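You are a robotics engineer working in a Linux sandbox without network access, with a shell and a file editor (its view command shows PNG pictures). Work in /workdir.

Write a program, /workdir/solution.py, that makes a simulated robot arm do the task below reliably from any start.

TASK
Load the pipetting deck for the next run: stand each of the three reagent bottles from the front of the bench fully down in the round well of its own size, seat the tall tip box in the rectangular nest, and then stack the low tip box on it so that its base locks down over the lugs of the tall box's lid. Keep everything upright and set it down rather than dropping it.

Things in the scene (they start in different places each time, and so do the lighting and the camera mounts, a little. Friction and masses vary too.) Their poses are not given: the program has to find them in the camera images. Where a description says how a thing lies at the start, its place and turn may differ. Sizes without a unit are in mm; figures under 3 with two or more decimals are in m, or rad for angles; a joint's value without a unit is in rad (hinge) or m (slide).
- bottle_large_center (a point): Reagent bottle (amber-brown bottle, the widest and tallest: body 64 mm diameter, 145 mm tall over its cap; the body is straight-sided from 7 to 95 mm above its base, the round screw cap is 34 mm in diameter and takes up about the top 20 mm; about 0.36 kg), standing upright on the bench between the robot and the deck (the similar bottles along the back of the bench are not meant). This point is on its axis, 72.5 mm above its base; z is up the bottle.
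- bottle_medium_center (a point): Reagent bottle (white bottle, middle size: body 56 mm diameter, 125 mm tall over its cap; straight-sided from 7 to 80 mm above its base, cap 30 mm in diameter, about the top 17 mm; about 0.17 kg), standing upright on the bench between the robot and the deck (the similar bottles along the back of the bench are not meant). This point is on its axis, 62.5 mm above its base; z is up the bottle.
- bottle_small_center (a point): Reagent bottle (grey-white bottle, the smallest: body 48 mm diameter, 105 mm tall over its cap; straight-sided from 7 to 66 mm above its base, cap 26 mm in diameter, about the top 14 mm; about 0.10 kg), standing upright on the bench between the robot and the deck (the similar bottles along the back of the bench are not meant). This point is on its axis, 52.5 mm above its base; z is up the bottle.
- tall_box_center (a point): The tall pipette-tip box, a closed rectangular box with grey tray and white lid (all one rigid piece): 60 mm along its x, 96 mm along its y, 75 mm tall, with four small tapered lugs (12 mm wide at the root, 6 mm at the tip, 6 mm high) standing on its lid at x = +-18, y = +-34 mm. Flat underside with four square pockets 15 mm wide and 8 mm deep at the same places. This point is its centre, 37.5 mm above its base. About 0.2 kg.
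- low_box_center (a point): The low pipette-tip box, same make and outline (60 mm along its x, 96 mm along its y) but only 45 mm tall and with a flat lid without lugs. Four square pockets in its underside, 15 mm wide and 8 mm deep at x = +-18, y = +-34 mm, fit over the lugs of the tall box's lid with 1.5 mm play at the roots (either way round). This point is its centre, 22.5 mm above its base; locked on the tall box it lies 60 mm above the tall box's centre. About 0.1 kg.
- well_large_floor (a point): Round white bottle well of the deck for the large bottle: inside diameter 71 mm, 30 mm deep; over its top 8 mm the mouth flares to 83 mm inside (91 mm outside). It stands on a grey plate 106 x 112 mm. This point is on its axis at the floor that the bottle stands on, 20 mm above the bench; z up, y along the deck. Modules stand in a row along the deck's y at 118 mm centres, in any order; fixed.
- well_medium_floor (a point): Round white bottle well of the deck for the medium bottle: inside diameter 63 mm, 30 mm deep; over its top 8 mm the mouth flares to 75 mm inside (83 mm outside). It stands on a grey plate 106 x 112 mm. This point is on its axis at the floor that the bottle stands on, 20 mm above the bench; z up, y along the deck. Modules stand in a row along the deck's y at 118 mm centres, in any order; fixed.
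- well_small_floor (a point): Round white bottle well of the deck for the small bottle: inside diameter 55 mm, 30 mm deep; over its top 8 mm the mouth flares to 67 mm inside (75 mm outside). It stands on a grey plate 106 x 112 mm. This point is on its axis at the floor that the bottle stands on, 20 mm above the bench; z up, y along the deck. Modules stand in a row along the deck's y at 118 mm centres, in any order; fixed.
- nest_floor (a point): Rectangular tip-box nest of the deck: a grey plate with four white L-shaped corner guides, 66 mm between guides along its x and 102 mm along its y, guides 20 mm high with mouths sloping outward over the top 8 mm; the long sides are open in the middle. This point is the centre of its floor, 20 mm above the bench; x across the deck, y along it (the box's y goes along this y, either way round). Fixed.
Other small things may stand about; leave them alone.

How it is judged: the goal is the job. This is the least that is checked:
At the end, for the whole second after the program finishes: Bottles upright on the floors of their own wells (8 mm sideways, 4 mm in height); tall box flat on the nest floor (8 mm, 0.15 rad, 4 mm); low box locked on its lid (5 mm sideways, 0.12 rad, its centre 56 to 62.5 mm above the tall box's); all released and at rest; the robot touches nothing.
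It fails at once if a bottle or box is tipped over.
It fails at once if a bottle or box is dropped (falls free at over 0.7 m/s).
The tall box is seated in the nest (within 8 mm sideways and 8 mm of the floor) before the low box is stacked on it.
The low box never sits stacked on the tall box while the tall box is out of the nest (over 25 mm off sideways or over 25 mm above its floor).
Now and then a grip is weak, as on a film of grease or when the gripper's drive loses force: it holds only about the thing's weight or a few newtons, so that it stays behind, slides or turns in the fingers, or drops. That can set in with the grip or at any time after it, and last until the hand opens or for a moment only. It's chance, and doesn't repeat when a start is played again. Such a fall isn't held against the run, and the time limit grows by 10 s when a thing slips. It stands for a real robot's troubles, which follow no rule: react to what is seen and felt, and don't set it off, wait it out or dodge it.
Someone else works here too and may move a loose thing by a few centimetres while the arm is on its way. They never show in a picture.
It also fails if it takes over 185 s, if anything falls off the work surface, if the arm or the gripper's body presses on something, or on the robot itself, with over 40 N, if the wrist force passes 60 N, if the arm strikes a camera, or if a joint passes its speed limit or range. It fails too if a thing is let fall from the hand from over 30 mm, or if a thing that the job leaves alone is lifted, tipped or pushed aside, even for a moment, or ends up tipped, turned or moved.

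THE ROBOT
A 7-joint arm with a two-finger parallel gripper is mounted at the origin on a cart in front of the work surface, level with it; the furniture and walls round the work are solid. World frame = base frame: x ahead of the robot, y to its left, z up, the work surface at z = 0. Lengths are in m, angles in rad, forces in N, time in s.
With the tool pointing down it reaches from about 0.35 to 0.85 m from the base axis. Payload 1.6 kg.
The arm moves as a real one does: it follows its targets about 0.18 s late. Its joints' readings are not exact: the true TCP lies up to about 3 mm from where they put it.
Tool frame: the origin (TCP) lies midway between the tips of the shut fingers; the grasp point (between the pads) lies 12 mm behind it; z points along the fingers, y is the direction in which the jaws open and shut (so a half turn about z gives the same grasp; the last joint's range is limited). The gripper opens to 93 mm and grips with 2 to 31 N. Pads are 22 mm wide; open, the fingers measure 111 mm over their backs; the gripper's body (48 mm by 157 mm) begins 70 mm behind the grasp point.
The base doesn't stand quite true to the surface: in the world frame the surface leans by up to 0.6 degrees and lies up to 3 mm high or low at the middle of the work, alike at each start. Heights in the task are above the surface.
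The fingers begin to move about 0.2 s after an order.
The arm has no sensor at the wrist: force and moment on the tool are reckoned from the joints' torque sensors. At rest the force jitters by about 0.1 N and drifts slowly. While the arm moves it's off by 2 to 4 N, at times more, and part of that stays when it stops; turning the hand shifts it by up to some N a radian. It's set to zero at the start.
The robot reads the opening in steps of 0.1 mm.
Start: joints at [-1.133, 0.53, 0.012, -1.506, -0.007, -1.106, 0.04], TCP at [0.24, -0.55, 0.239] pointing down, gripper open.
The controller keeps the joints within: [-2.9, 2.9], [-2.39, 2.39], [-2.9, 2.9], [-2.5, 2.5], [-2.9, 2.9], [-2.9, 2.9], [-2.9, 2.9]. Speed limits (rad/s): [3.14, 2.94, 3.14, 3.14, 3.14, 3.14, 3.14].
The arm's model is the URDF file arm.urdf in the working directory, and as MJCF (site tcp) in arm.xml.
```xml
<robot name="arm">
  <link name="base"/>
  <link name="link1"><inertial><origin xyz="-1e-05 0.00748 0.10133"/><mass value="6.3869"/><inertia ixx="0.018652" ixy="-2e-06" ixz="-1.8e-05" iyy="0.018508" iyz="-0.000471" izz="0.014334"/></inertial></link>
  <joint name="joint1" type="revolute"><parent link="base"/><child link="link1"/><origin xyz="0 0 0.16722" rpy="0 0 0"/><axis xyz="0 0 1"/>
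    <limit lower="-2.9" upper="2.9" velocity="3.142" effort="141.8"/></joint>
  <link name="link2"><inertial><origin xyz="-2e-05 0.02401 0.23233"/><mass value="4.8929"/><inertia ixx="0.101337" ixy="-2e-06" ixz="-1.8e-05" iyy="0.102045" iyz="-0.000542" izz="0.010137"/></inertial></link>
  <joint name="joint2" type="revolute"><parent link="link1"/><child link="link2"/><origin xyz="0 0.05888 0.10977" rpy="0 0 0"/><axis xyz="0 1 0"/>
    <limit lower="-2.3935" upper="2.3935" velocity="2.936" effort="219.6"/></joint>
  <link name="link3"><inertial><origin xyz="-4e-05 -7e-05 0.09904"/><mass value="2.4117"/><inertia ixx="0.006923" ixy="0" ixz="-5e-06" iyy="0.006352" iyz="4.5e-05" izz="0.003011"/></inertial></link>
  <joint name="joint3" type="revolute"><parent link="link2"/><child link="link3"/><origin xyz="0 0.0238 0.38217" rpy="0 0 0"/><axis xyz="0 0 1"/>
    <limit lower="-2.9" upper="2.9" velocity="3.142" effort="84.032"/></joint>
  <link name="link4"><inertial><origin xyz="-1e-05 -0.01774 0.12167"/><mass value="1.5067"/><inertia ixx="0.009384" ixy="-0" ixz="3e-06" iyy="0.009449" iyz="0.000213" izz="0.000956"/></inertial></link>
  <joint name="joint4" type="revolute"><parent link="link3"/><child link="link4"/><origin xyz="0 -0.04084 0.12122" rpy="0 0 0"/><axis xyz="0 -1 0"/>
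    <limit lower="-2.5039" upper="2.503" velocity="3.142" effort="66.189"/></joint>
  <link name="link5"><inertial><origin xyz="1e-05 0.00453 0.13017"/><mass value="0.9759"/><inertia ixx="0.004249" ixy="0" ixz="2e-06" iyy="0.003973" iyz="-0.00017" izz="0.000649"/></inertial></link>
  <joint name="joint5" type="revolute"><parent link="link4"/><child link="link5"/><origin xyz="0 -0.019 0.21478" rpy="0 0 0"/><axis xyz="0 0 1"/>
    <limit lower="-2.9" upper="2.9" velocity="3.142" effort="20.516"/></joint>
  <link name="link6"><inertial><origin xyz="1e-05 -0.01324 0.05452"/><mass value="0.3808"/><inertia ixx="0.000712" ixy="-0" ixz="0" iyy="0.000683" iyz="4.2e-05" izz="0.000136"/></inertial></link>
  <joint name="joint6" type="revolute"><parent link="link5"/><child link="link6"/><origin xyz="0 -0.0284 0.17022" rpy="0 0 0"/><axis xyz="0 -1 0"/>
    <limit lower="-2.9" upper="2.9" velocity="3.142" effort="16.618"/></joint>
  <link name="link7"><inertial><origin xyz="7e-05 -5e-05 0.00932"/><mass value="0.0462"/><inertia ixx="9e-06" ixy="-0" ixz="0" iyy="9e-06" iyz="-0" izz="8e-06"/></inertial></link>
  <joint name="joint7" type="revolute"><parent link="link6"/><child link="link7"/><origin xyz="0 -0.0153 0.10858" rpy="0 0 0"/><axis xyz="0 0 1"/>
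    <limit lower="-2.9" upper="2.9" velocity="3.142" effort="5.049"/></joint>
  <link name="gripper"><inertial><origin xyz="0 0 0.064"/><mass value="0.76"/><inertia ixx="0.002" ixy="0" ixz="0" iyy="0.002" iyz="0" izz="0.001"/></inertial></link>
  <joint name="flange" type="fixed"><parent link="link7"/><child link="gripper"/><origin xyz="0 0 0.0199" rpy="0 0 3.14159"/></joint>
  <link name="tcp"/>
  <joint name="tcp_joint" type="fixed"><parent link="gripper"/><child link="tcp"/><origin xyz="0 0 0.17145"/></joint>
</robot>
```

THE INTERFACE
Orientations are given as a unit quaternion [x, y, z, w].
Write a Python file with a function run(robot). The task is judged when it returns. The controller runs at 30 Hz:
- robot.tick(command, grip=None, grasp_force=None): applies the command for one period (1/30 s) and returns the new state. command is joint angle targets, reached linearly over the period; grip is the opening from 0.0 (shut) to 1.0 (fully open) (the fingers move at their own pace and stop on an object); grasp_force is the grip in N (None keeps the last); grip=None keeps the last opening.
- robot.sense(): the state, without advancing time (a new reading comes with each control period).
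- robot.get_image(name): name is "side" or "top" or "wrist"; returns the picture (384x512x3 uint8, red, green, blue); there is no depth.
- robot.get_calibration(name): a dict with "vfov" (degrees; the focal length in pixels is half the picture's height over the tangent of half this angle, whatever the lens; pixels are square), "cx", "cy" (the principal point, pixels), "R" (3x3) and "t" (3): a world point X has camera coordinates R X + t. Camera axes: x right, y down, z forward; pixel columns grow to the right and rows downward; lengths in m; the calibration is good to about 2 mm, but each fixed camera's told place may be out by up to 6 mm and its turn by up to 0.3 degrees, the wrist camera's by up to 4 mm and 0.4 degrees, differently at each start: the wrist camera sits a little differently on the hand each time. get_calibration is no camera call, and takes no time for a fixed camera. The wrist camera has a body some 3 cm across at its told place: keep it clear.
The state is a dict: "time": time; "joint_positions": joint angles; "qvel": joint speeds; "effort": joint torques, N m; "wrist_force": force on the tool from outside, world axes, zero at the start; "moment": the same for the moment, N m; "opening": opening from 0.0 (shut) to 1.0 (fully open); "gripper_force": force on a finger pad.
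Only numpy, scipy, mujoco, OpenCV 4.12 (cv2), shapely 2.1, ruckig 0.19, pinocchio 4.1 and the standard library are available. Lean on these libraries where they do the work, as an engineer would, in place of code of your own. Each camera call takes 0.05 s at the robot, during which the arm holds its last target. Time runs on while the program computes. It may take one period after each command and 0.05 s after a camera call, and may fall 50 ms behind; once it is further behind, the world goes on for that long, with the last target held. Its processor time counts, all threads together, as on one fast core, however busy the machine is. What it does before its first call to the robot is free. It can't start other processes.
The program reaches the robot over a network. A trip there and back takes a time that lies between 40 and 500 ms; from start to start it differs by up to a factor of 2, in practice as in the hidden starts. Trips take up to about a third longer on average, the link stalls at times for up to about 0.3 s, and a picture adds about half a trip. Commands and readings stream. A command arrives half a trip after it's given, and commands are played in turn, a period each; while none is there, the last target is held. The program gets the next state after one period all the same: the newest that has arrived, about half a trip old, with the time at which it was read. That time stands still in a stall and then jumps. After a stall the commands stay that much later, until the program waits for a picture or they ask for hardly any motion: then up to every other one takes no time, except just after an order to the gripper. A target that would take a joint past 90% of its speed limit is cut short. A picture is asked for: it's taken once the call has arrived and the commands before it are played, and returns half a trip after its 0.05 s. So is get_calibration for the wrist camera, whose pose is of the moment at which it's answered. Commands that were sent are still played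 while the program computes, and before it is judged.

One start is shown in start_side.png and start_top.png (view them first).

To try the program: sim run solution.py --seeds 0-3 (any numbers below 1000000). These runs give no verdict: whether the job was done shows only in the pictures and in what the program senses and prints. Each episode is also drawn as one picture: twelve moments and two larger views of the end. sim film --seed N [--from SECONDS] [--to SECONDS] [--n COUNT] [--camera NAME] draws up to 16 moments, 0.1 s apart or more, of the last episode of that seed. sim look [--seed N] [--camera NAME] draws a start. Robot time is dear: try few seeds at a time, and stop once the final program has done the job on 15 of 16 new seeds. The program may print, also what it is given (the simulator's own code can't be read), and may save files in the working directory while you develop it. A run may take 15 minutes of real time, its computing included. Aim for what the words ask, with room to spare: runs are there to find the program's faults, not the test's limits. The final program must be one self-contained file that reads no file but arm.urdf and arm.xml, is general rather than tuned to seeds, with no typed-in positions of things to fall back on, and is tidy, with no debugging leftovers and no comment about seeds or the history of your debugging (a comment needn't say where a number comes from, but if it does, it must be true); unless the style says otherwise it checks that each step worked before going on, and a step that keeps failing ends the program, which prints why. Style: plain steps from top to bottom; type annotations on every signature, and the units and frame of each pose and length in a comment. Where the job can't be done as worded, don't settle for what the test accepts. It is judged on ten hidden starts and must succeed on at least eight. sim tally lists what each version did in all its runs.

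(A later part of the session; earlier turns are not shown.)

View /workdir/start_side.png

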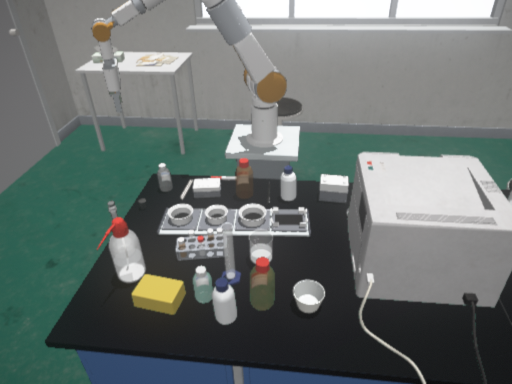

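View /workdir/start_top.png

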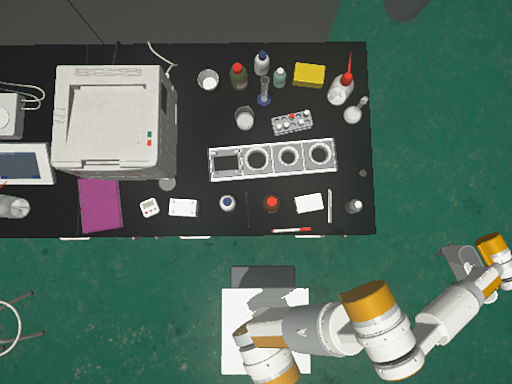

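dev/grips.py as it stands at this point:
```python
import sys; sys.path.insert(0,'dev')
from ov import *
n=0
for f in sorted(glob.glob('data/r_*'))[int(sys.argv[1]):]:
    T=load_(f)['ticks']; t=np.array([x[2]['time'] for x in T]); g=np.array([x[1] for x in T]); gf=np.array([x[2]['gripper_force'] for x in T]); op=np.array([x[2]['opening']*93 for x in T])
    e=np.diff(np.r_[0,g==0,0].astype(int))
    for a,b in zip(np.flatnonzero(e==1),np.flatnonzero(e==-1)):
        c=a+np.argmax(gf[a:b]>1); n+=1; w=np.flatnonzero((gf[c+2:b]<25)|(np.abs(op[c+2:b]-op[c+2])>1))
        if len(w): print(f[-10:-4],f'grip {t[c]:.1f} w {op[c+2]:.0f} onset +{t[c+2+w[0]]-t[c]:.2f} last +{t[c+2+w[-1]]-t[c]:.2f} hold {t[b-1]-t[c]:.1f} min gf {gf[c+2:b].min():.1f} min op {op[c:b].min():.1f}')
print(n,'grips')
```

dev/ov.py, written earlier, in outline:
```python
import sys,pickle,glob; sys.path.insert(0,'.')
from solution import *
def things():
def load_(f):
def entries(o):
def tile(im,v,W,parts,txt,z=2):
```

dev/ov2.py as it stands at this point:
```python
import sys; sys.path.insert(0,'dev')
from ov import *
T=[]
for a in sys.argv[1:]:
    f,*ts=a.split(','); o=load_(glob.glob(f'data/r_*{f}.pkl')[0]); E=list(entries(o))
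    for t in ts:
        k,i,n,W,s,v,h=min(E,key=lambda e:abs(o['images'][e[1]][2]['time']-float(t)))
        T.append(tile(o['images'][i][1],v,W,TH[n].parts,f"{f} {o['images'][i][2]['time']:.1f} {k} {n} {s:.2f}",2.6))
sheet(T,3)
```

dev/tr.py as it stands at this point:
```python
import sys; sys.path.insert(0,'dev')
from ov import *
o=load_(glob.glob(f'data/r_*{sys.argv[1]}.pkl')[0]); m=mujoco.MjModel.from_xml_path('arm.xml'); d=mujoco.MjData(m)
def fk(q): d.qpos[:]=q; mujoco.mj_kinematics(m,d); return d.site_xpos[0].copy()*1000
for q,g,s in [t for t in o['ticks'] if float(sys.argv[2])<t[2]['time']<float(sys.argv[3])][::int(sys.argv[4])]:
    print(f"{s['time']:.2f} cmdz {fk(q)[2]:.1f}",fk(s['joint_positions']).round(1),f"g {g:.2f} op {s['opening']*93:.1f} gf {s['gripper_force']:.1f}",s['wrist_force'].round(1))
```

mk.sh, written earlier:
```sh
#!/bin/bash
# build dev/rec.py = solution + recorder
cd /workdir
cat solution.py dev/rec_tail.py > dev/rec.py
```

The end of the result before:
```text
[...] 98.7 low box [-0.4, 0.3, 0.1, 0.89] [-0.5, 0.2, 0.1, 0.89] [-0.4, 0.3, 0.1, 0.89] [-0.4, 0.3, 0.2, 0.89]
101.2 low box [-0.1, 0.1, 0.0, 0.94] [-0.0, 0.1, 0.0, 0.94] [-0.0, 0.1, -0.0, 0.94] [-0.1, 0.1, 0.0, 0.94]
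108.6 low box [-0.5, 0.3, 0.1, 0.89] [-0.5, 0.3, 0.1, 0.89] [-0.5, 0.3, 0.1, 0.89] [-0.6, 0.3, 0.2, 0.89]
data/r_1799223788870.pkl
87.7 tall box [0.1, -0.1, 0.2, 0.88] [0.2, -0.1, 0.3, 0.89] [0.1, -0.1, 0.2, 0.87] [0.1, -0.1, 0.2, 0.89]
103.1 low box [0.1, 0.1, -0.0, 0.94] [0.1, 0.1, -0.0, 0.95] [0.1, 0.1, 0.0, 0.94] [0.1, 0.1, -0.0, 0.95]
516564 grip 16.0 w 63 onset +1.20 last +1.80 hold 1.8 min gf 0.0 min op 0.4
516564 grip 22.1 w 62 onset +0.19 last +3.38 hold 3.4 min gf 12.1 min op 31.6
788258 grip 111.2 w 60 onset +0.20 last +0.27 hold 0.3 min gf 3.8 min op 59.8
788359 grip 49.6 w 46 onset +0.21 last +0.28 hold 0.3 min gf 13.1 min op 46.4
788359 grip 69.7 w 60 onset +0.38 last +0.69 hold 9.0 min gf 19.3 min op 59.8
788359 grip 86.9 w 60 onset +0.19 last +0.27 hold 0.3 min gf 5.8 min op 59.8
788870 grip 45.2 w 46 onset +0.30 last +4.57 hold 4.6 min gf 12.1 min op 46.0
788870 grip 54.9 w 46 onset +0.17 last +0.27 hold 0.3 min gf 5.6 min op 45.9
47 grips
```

```bash
cd /workdir; dev/mk.sh && sim run dev/rec.py --seeds 7-12 | grep -v ": seated$"; python dev/grips.py 8
```

```text
seed 7: ran (89.74 s, 3.58 s of it while the program computed)
  peaks (forces smoothed over 0.04 s; joint_speed as a share of its limit): {'wrist_N': 9.99, 'joint_speed': 0.48}
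  printed:
    data/r_1799224136921.pkl
    9.6 deck 629.5 -50.3 1.8 | -0.041 0.002 0.004 top [-0.0029 -0.0022 -0.    ]
    26.7 seated=True s=0.96 -0.1 0.0 -2.0 | -1.529 0.000 0.000
    36.4   held medium bottle s=0.92 0.6 -2.0 -2.4 | 0.000 -0.012 -0.029 op 54.4 gf 28
    42.5 seated=True s=0.93 -0.8 0.4 -0.6 | -1.529 0.000 0.000
    56.6   small bottle s=0.91 0.8 -0.5 -4.2 | -0.000 0.000 0.000 t=0.032
    56.6 seated=True s=0.91 -0.1 -1.4 -0.2 | -1.268 0.000 0.000
    71.1 seated=True s=0.79 -0.3 -0.0 -0.4 | -0.000 0.000 0.000
    87.2 seated=True s=0.95 -0.4 0.0 -0.4 | -0.005 0.000 0.000
    The deck is loaded.
seed 8: ran (94.6 s, 3.62 s of it while the program computed)
  peaks (forces smoothed over 0.04 s; joint_speed as a share of its limit): {'wrist_N': 13.88, 'joint_speed': 0.48}; upsets: ['bottle_large was moved 16 mm at 11.6 s']
  printed:
    data/r_1799224137231.pkl
    9.9 deck 616.5 -14.2 2.0 | 0.067 0.003 0.004 top [0.0002 0.0004 0.    ]
    12.3   large bottle s=0.98 7.5 14.0 -2.4 | 0.000 0.000 0.000 t=0.013
    26.6 seated=True s=0.91 0.6 0.0 -0.4 | -1.638 0.000 0.000
    41.9 seated=True s=0.91 -0.4 -0.0 -1.0 | -1.638 0.000 0.000
    58.4 seated=True s=0.84 -0.6 0.6 1.0 | -1.376 0.000 0.000
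    73.8 seated=True s=0.87 -0.2 0.7 -1.6 | -0.008 0.000 0.000
    low box: the fingers did not close firmly on it
    80.5 seated=False s=0.99 19.9 139.1 -94.9 | 0.324 0.000 0.000
    91.8 seated=True s=0.90 0.0 0.0 -0.4 | 0.001 0.000 0.000
    The deck is loaded.
seed 9: ran (91.87 s, 3.52 s of it while the program computed)
  peaks (forces smoothed over 0.04 s; joint_speed as a share of its limit): {'wrist_N': 13.57, 'joint_speed': 0.58}; upsets: ['bottle_large was moved 22 mm at 11.5 s']
  printed:
    data/r_1799224135930.pkl
    10.3 deck 623.4 36.4 2.6 | 0.062 0.001 0.004 top [-0.0075 -0.0035 -0.    ]
    12.5   large bottle s=1.00 -19.2 -12.2 -1.7 | 0.000 0.000 0.000 t=0.011
    26.9 seated=True s=0.91 -0.0 0.5 -0.3 | -1.110 0.000 0.000
    43.5 seated=True s=0.90 -0.1 0.1 -0.3 | -1.633 0.000 0.000
    59.1 seated=True s=0.78 -0.2 0.3 -0.1 | -1.633 0.000 0.000
    75.3 seated=True s=0.89 0.2 -0.1 -0.4 | -0.000 0.000 0.000
    89.2 seated=True s=0.93 -0.0 -0.1 -0.4 | 0.001 0.000 0.000
    The deck is loaded.
seed 10: ran (91.29 s, 3.71 s of it while the program computed)
  peaks (forces smoothed over 0.04 s; joint_speed as a share of its limit): {'wrist_N': 11.32, 'joint_speed': 0.59}
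  printed:
    data/r_1799224136756.pkl
    10.3 deck 650.9 29.9 -0.7 | -0.062 0.002 0.004 top [-0.0004 -0.0035 -0.    ]
    25.9 seated=True s=0.93 0.6 -0.0 -0.3 | -1.509 0.000 0.000
    40.4 seated=True s=0.94 -0.7 0.4 -1.0 | -1.508 0.000 0.000
    47.0   small bottle s=0.70 0.2 0.2 -0.1 | -0.000 0.000 0.000 t=0.029
    51.3   held small bottle s=0.65 0.1 -0.1 -0.0 | 0.000 -0.002 -0.004 op 46.8 gf 28
    57.0 seated=True s=0.77 0.3 0.1 0.2 | -1.508 0.000 0.000
    73.6 seated=True s=0.91 -0.5 0.1 -0.6 | -0.005 0.000 0.000
    88.7 seated=True s=0.80 -0.4 -0.0 -0.1 | -0.006 0.000 0.000
    The deck is loaded.
seed 11: ran (96.47 s, 3.62 s of it while the program computed)
  peaks (forces smoothed over 0.04 s; joint_speed as a share of its limit): {'wrist_N': 12.49, 'joint_speed': 0.57}
  printed:
    data/r_1799224232214.pkl
    10.3 deck 627.1 -61.8 -0.2 | -0.080 0.003 0.004 top [ 0.0071 -0.0008 -0.    ]
    27.7 seated=True s=0.90 -0.2 0.3 -1.4 | -1.490 0.000 0.000
    44.3 seated=True s=0.88 0.0 0.4 -0.7 | -1.491 0.000 0.000
    60.3 seated=True s=0.82 -0.4 0.4 -0.2 | -1.491 0.000 0.000
    76.4 seated=True s=0.85 -0.7 -0.5 0.5 | -0.001 0.000 0.000
    93.8 seated=True s=0.94 -0.7 0.1 0.6 | -0.001 0.000 0.000
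    The deck is loaded.
seed 12: ran (88.66 s, 3.67 s of it while the program computed)
  peaks (forces smoothed over 0.04 s; joint_speed as a share of its limit): {'wrist_N': 15.92, 'joint_speed': 0.48}
  printed:
    data/r_1799224237879.pkl
    10.1 deck 629.9 40.8 4.0 | -0.061 0.002 0.005 top [-0.     -0.0047 -0.    ]
    19.5   held large bottle s=0.96 -0.3 -0.9 -2.6 | -0.000 0.002 -0.012 op 62.4 gf 28
    25.7 seated=True s=0.91 -0.6 0.8 -0.9 | -0.463 0.000 0.000
    40.0 seated=True s=0.95 -0.6 0.2 -1.3 | -1.510 0.000 0.000
    55.4 seated=True s=0.84 0.2 -1.4 -0.3 | -1.510 0.000 0.000
    71.2 seated=True s=0.87 -0.3 -0.3 -0.4 | -0.001 0.000 0.000
    86.1 seated=True s=0.93 0.2 0.2 -0.1 | -0.001 0.000 0.000
    The deck is loaded.
seed 7 drawn, picture: /workdir/pics/film_17_7.png
seed 8 drawn, picture: /workdir/pics/film_17_8.png
seed 9 drawn, picture: /workdir/pics/film_17_9.png
seed 10 drawn, picture: /workdir/pics/film_17_10.png
seed 11 drawn, picture: /workdir/pics/film_17_11.png
seed 12 drawn, picture: /workdir/pics/film_17_12.png
6 run
136921 grip 31.8 w 55 onset +2.43 last +2.45 hold 8.7 min gf 13.9 min op 54.4
136921 grip 47.4 w 47 onset +5.93 last +5.98 hold 7.4 min gf 9.1 min op 46.8
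137231 grip 78.7 w 60 onset +0.21 last +0.27 hold 0.3 min gf 8.4 min op 59.8
237879 grip 44.8 w 47 onset +5.85 last +5.85 hold 8.9 min gf 12.1 min op 46.5
31 grips
```

```bash
cd /workdir; cat > dev/inj_tail.py <<'E'

# dev only: let each thing fall once during its first carry
import random as _rnd
_INJ={'t':None,'done':set(),'w':0}
_carry=carry
def carry(arm,cell,thing,held):
    if thing.name not in _INJ['done']:
        _INJ['done'].add(thing.name); _INJ['w']=arm.opening(); _INJ['from']=arm.pose[:2].copy(); _INJ['to']=thing.seat[:2,3]; _INJ['f']=_rnd.uniform(.1,.95); _INJ['t']='armed'
    return _carry(arm,cell,thing,held)
_tick=_Rec.tick
def _t(s,q,grip=None,grasp_force=None):
    a=_ARM[0]
    if _INJ['t']=='armed' and np.linalg.norm(a.pose[:2]-_INJ['to'])<(1-_INJ['f'])*np.linalg.norm(_INJ['from']-_INJ['to']):
        _INJ['t']=4; print(f"{a.state['time']:.1f} INJECT f={_INJ['f']:.2f} at",a.pose[:3],'seat',_INJ['to'])
    if isinstance(_INJ['t'],int) and _INJ['t']>0:
        _INJ['t']-=1; grip=(_INJ['w']+.0035)/.093
    return _tick(s,q,grip,grasp_force)
_Rec.tick=_t
E
cat dev/rec.py dev/inj_tail.py > dev/inj.py; sim run dev/inj.py --seeds 13-14 | grep -v ": seated$"
python - <<'E'
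import sys; sys.path.insert(0,'dev')
from ov import *
m=mujoco.MjModel.from_xml_path('arm.xml'); d=mujoco.MjData(m)
for f,t in [('516564',10.9),('788423',11.3),('137231',11.6),('135930',11.5)]:
    o=load_(glob.glob(f'data/r_*{f}.pkl')[0]); s=min(o['ticks'],key=lambda x:abs(x[2]['time']-t))[2]; d.qpos[:]=s['joint_positions']; mujoco.mj_kinematics(m,d); print(d.site_xpos[0]-o['log'][0][3][:3,3], o['images'][o['log'][0][1]][2]['time']-t)
E
```

```text
seed 13: ran (58.28 s, 2.62 s of it while the program computed)
  peaks (forces smoothed over 0.04 s; joint_speed as a share of its limit): {'wrist_N': 10.81, 'joint_speed': 0.48}; upsets: ['bottle_large was moved 32 mm at 3.1 s']
  printed:
    data/r_1799224366339.pkl
    10.4 deck 646.1 24.4 3.2 | -0.040 0.001 0.006 top [-0.0043 -0.0031 -0.    ]
    12.6   large bottle s=1.00 -18.0 -27.0 -1.6 | 0.000 0.000 0.000 t=0.013
    20.1 INJECT f=0.64 at [ 0.5834 -0.0369  0.1537] seat [ 0.6437 -0.0347]
    22.1   held large bottle s=0.43 -7.6 40.5 5.5 | 0.028 0.106 0.540 op 54.2 gf 25
    23.6   held large bottle s=0.42 -1.1 4.4 -38.5 | 0.000 -0.015 -0.051 op 54.2 gf 25
    25.0   feel v=0.04 free=False dz=31.7
    26.9   large bottle s=0.51 -4.1 5.8 1.1 | 0.000 0.000 0.000 t=0.017
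    26.9 seated=False s=0.51 6.3 2.4 37.7 | -1.530 0.000 0.000
    large bottle: it is not between the fingers
    31.5   large bottle s=0.51 -0.3 0.6 -4.1 | -0.000 0.000 0.000 t=0.021
    31.5 seated=False s=0.51 6.9 2.7 33.7 | -1.530 0.000 0.000
    34.5   large bottle s=0.48 -3.2 8.0 -5.7 | -0.000 0.000 0.000 t=0.030
    large bottle: it is not between the fingers
    36.2   large bottle s=0.55 2.2 -6.7 -0.3 | 0.000 0.000 0.000 t=0.047
    36.2 seated=False s=0.55 8.2 3.8 27.7 | -1.530 0.000 0.000
    39.2   large bottle s=0.41 -2.3 6.8 -3.7 | -0.000 0.000 0.000 t=0.047
    large bottle: it is not between the fingers
    41.1   large bottle s=0.58 5.0 -8.4 -7.1 | -0.000 0.000 0.000 t=0.047
    42.1   large bottle s=0.78 -0.2 -4.8 -13.3 | 0.000 0.000 0.000 t=0.027
    43.2   large bottle s=0.93 -0.9 -1.4 -4.7 | -0.000 0.000 0.000 t=0.015
    43.2 seated=True s=0.93 0.5 1.9 -1.1 | -1.530 0.000 0.000
    49.5   held medium bottle s=0.95 -0.7 -0.4 -2.8 | 0.000 0.006 -0.008 op 53.9 gf 28
    50.4 INJECT f=0.14 at [0.5208 0.1328 0.1409] seat [0.6532 0.2011]
    51.6   held medium bottle s=0.19 -0.8 -0.7 -0.8 | -0.000 0.000 -0.002 op 0.4 gf 0
    53.6   fallen s=0.47 611.5 131.8 2.0 | 0.124 -0.027 0.026
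    Stopped: the medium bottle does not show in the top view.
seed 14: ran (70.5 s, 2.88 s of it while the program computed)
  peaks (forces smoothed over 0.04 s; joint_speed as a share of its limit): {'wrist_N': 14.25, 'joint_speed': 0.48}
  printed:
    data/r_1799224365749.pkl
    10.2 deck 631.1 39.0 2.3 | 0.076 0.001 0.007 top [ 0.0022 -0.0077 -0.0001]
    17.9 INJECT f=0.10 at [0.4542 0.2718 0.1536] seat [0.6266 0.0977]
    19.0   held large bottle s=0.06 0.1 0.3 -0.1 | -0.000 0.004 0.003 op 0.4 gf 0
    21.0   fallen s=0.96 468.9 251.2 1.2 | 0.002 0.025 0.010
    21.0   large bottle s=0.96 11.2 -8.1 -80.9 | 0.000 0.000 0.000 t=0.027
    large bottle: it slid out of the fingers
    22.6 seated=False s=0.97 165.1 144.4 -20.7 | -1.645 0.000 0.000
    35.6 seated=True s=0.91 0.6 -0.1 -1.2 | -1.645 0.000 0.000
    44.4 INJECT f=0.85 at [0.5906 0.1999 0.1377] seat [0.6176 0.2154]
    45.5   held medium bottle s=0.30 20.8 7.6 -0.3 | -0.009 -0.228 0.088 op 42.6 gf 24
    46.4   feel v=0.04 free=False dz=43.6
    48.4   medium bottle s=0.53 14.6 -0.7 -1.2 | 0.001 0.000 0.000 t=0.040
    49.4   medium bottle s=0.57 2.5 -0.8 -2.8 | 0.001 0.000 0.000 t=0.044
    49.4 seated=False s=0.57 -13.9 -13.7 44.7 | -2.692 0.000 0.000
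    medium bottle: it is not between the fingers
    53.7   medium bottle s=0.51 0.7 -0.2 0.1 | 0.000 0.000 0.000 t=0.052
    53.7 seated=False s=0.51 -14.6 -13.9 44.9 | -2.691 0.000 0.000
    57.2   medium bottle s=0.42 -4.4 -13.3 -4.1 | -0.000 0.000 0.000 t=0.050
    medium bottle: it is not between the fingers
    58.9   medium bottle s=0.54 2.1 -1.7 0.2 | 0.001 0.000 0.000 t=0.045
    58.9 seated=False s=0.54 -19.1 0.6 40.9 | -2.691 0.000 0.000
    61.6   medium bottle s=0.41 8.0 9.8 -0.1 | -0.000 0.000 0.000 t=0.038
    medium bottle: it is not between the fingers
    63.8   medium bottle s=0.55 -8.1 -12.0 -0.0 | 0.000 0.000 0.000 t=0.065
    64.8   medium bottle s=0.57 -2.8 -1.7 -3.3 | -0.000 0.000 0.000 t=0.058
    64.8 seated=False s=0.57 -18.2 5.2 37.6 | -2.691 0.000 0.000
    medium bottle: it is not between the fingers
    69.1   medium bottle s=0.57 -1.3 0.4 -2.5 | -0.000 0.000 0.000 t=0.051
    69.1 seated=False s=0.57 -16.9 5.4 35.1 | -2.691 0.000 0.000
    Stopped: the medium bottle is not seated after 5 tries.
seed 13 drawn, picture: /workdir/pics/film_19_13.png
seed 14 drawn, picture: /workdir/pics/film_19_14.png
2 run
[ 0.0375 -0.0713  0.1677] 0.7416999999999998
[ 0.1641 -0.2206  0.1658] 1.1166999999999998
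[0.0168 0.0554 0.168 ] 0.6583000000000006
[ 0.1162 -0.0309  0.1671] 0.9832999999999998
```

View /workdir/pics/film_19_13.png

```bash
cd /workdir; python dev/ov2.py 366339,22.1,23.6,26.9 365749,45.5,48.4,69.1; python dev/tr.py 366339 20 22.2 3;  sim film --seed 13 --from 50.2 --to 51.7 --n 12 --camera side
```

View /workdir/m.png

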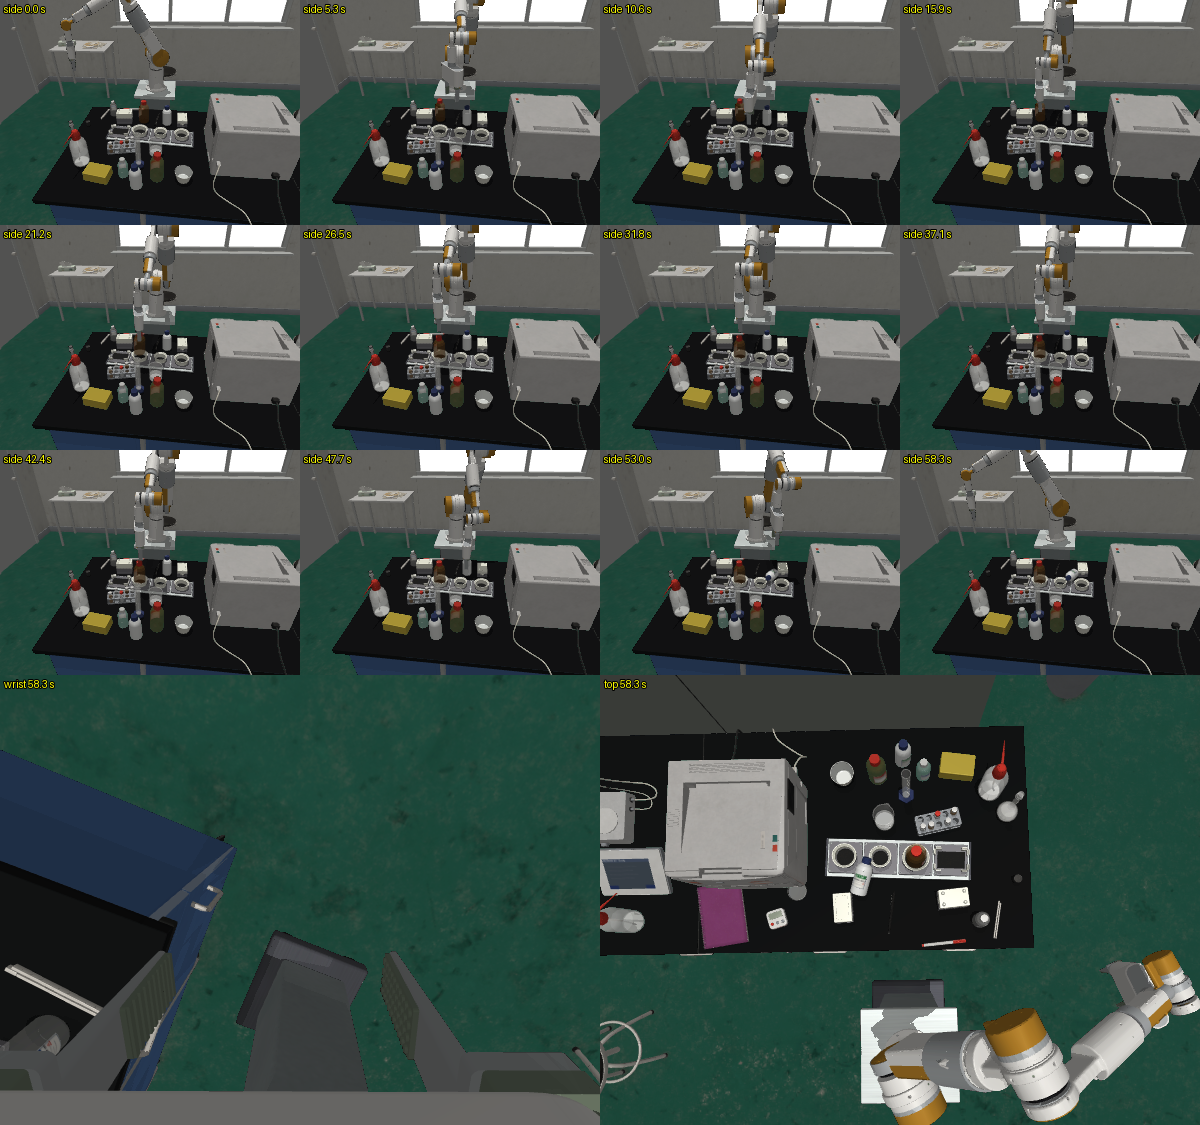

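```text
20.02 cmdz 153.7 [539.  -41.8 152.4] g 0.00 op 61.9 gf 28.0 [ 5.3  0.4 -3.1]
20.12 cmdz 153.7 [549.1 -39.3 152. ] g 0.70 op 61.9 gf 28.0 [ 5.7 -1.2 -2.6]
20.23 cmdz 153.7 [557.2 -38.1 152.8] g 0.70 op 61.9 gf 28.0 [ 2.7 -1.  -2.7]
20.32 cmdz 153.7 [568.6 -37.6 154.3] g 0.00 op 61.9 gf 28.0 [ 4.5  0.4 -2.2]
20.43 cmdz 153.7 [585.  -37.  154.9] g 0.00 op 62.3 gf 1.0 [ 4.6 -1.1 -1.9]
20.52 cmdz 153.7 [604.4 -36.4 154.9] g 0.00 op 65.0 gf 1.5 [ 6.1 -0.2  3.5]
20.62 cmdz 153.7 [622.3 -35.9 154.4] g 0.00 op 54.7 gf 25.0 [ 1.9 -2.  -3.8]
20.73 cmdz 153.7 [634.4 -35.4 152.9] g 0.00 op 54.3 gf 24.9 [ 5.8 -2.1 -2.4]
20.82 cmdz 153.7 [639.  -35.1 152. ] g 0.00 op 54.3 gf 24.8 [ 5.4 -1.7 -3.4]
20.91 cmdz 153.7 [639.6 -35.  152.7] g 0.00 op 54.3 gf 24.9 [ 4.9 -1.7 -2.9]
21.02 cmdz 153.7 [640.3 -34.9 153.8] g 0.00 op 54.3 gf 24.9 [ 4.7 -1.6 -3.5]
21.12 cmdz 153.7 [640.8 -34.9 154.2] g 0.00 op 54.2 gf 25.2 [ 5.  -1.4 -3.2]
21.22 cmdz 153.7 [641.  -34.9 154.3] g 0.00 op 54.2 gf 25.0 [ 4.8 -1.2 -3.4]
21.31 cmdz 153.7 [641.1 -34.9 154.4] g 0.00 op 54.2 gf 24.9 [ 4.9 -1.3 -3.1]
21.42 cmdz 153.7 [641.2 -34.9 154.4] g 0.00 op 54.2 gf 25.3 [ 4.9 -1.3 -2.9]
21.51 cmdz 153.7 [641.2 -34.9 154.2] g 0.00 op 54.2 gf 25.2 [ 5.3 -1.1 -2.9]
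21.51 cmdz 153.7 [641.2 -34.9 154.2] g 0.00 op 54.2 gf 25.2 [ 5.3 -1.1 -2.9]
21.51 cmdz 153.7 [641.2 -34.9 154.2] g 0.00 op 54.2 gf 25.2 [ 5.3 -1.1 -2.9]
21.82 cmdz 153.7 [641.1 -34.9 153.8] g 0.00 op 54.2 gf 25.1 [ 5.2 -1.2 -2.5]
picture: /workdir/pics/part_0_13.png
```

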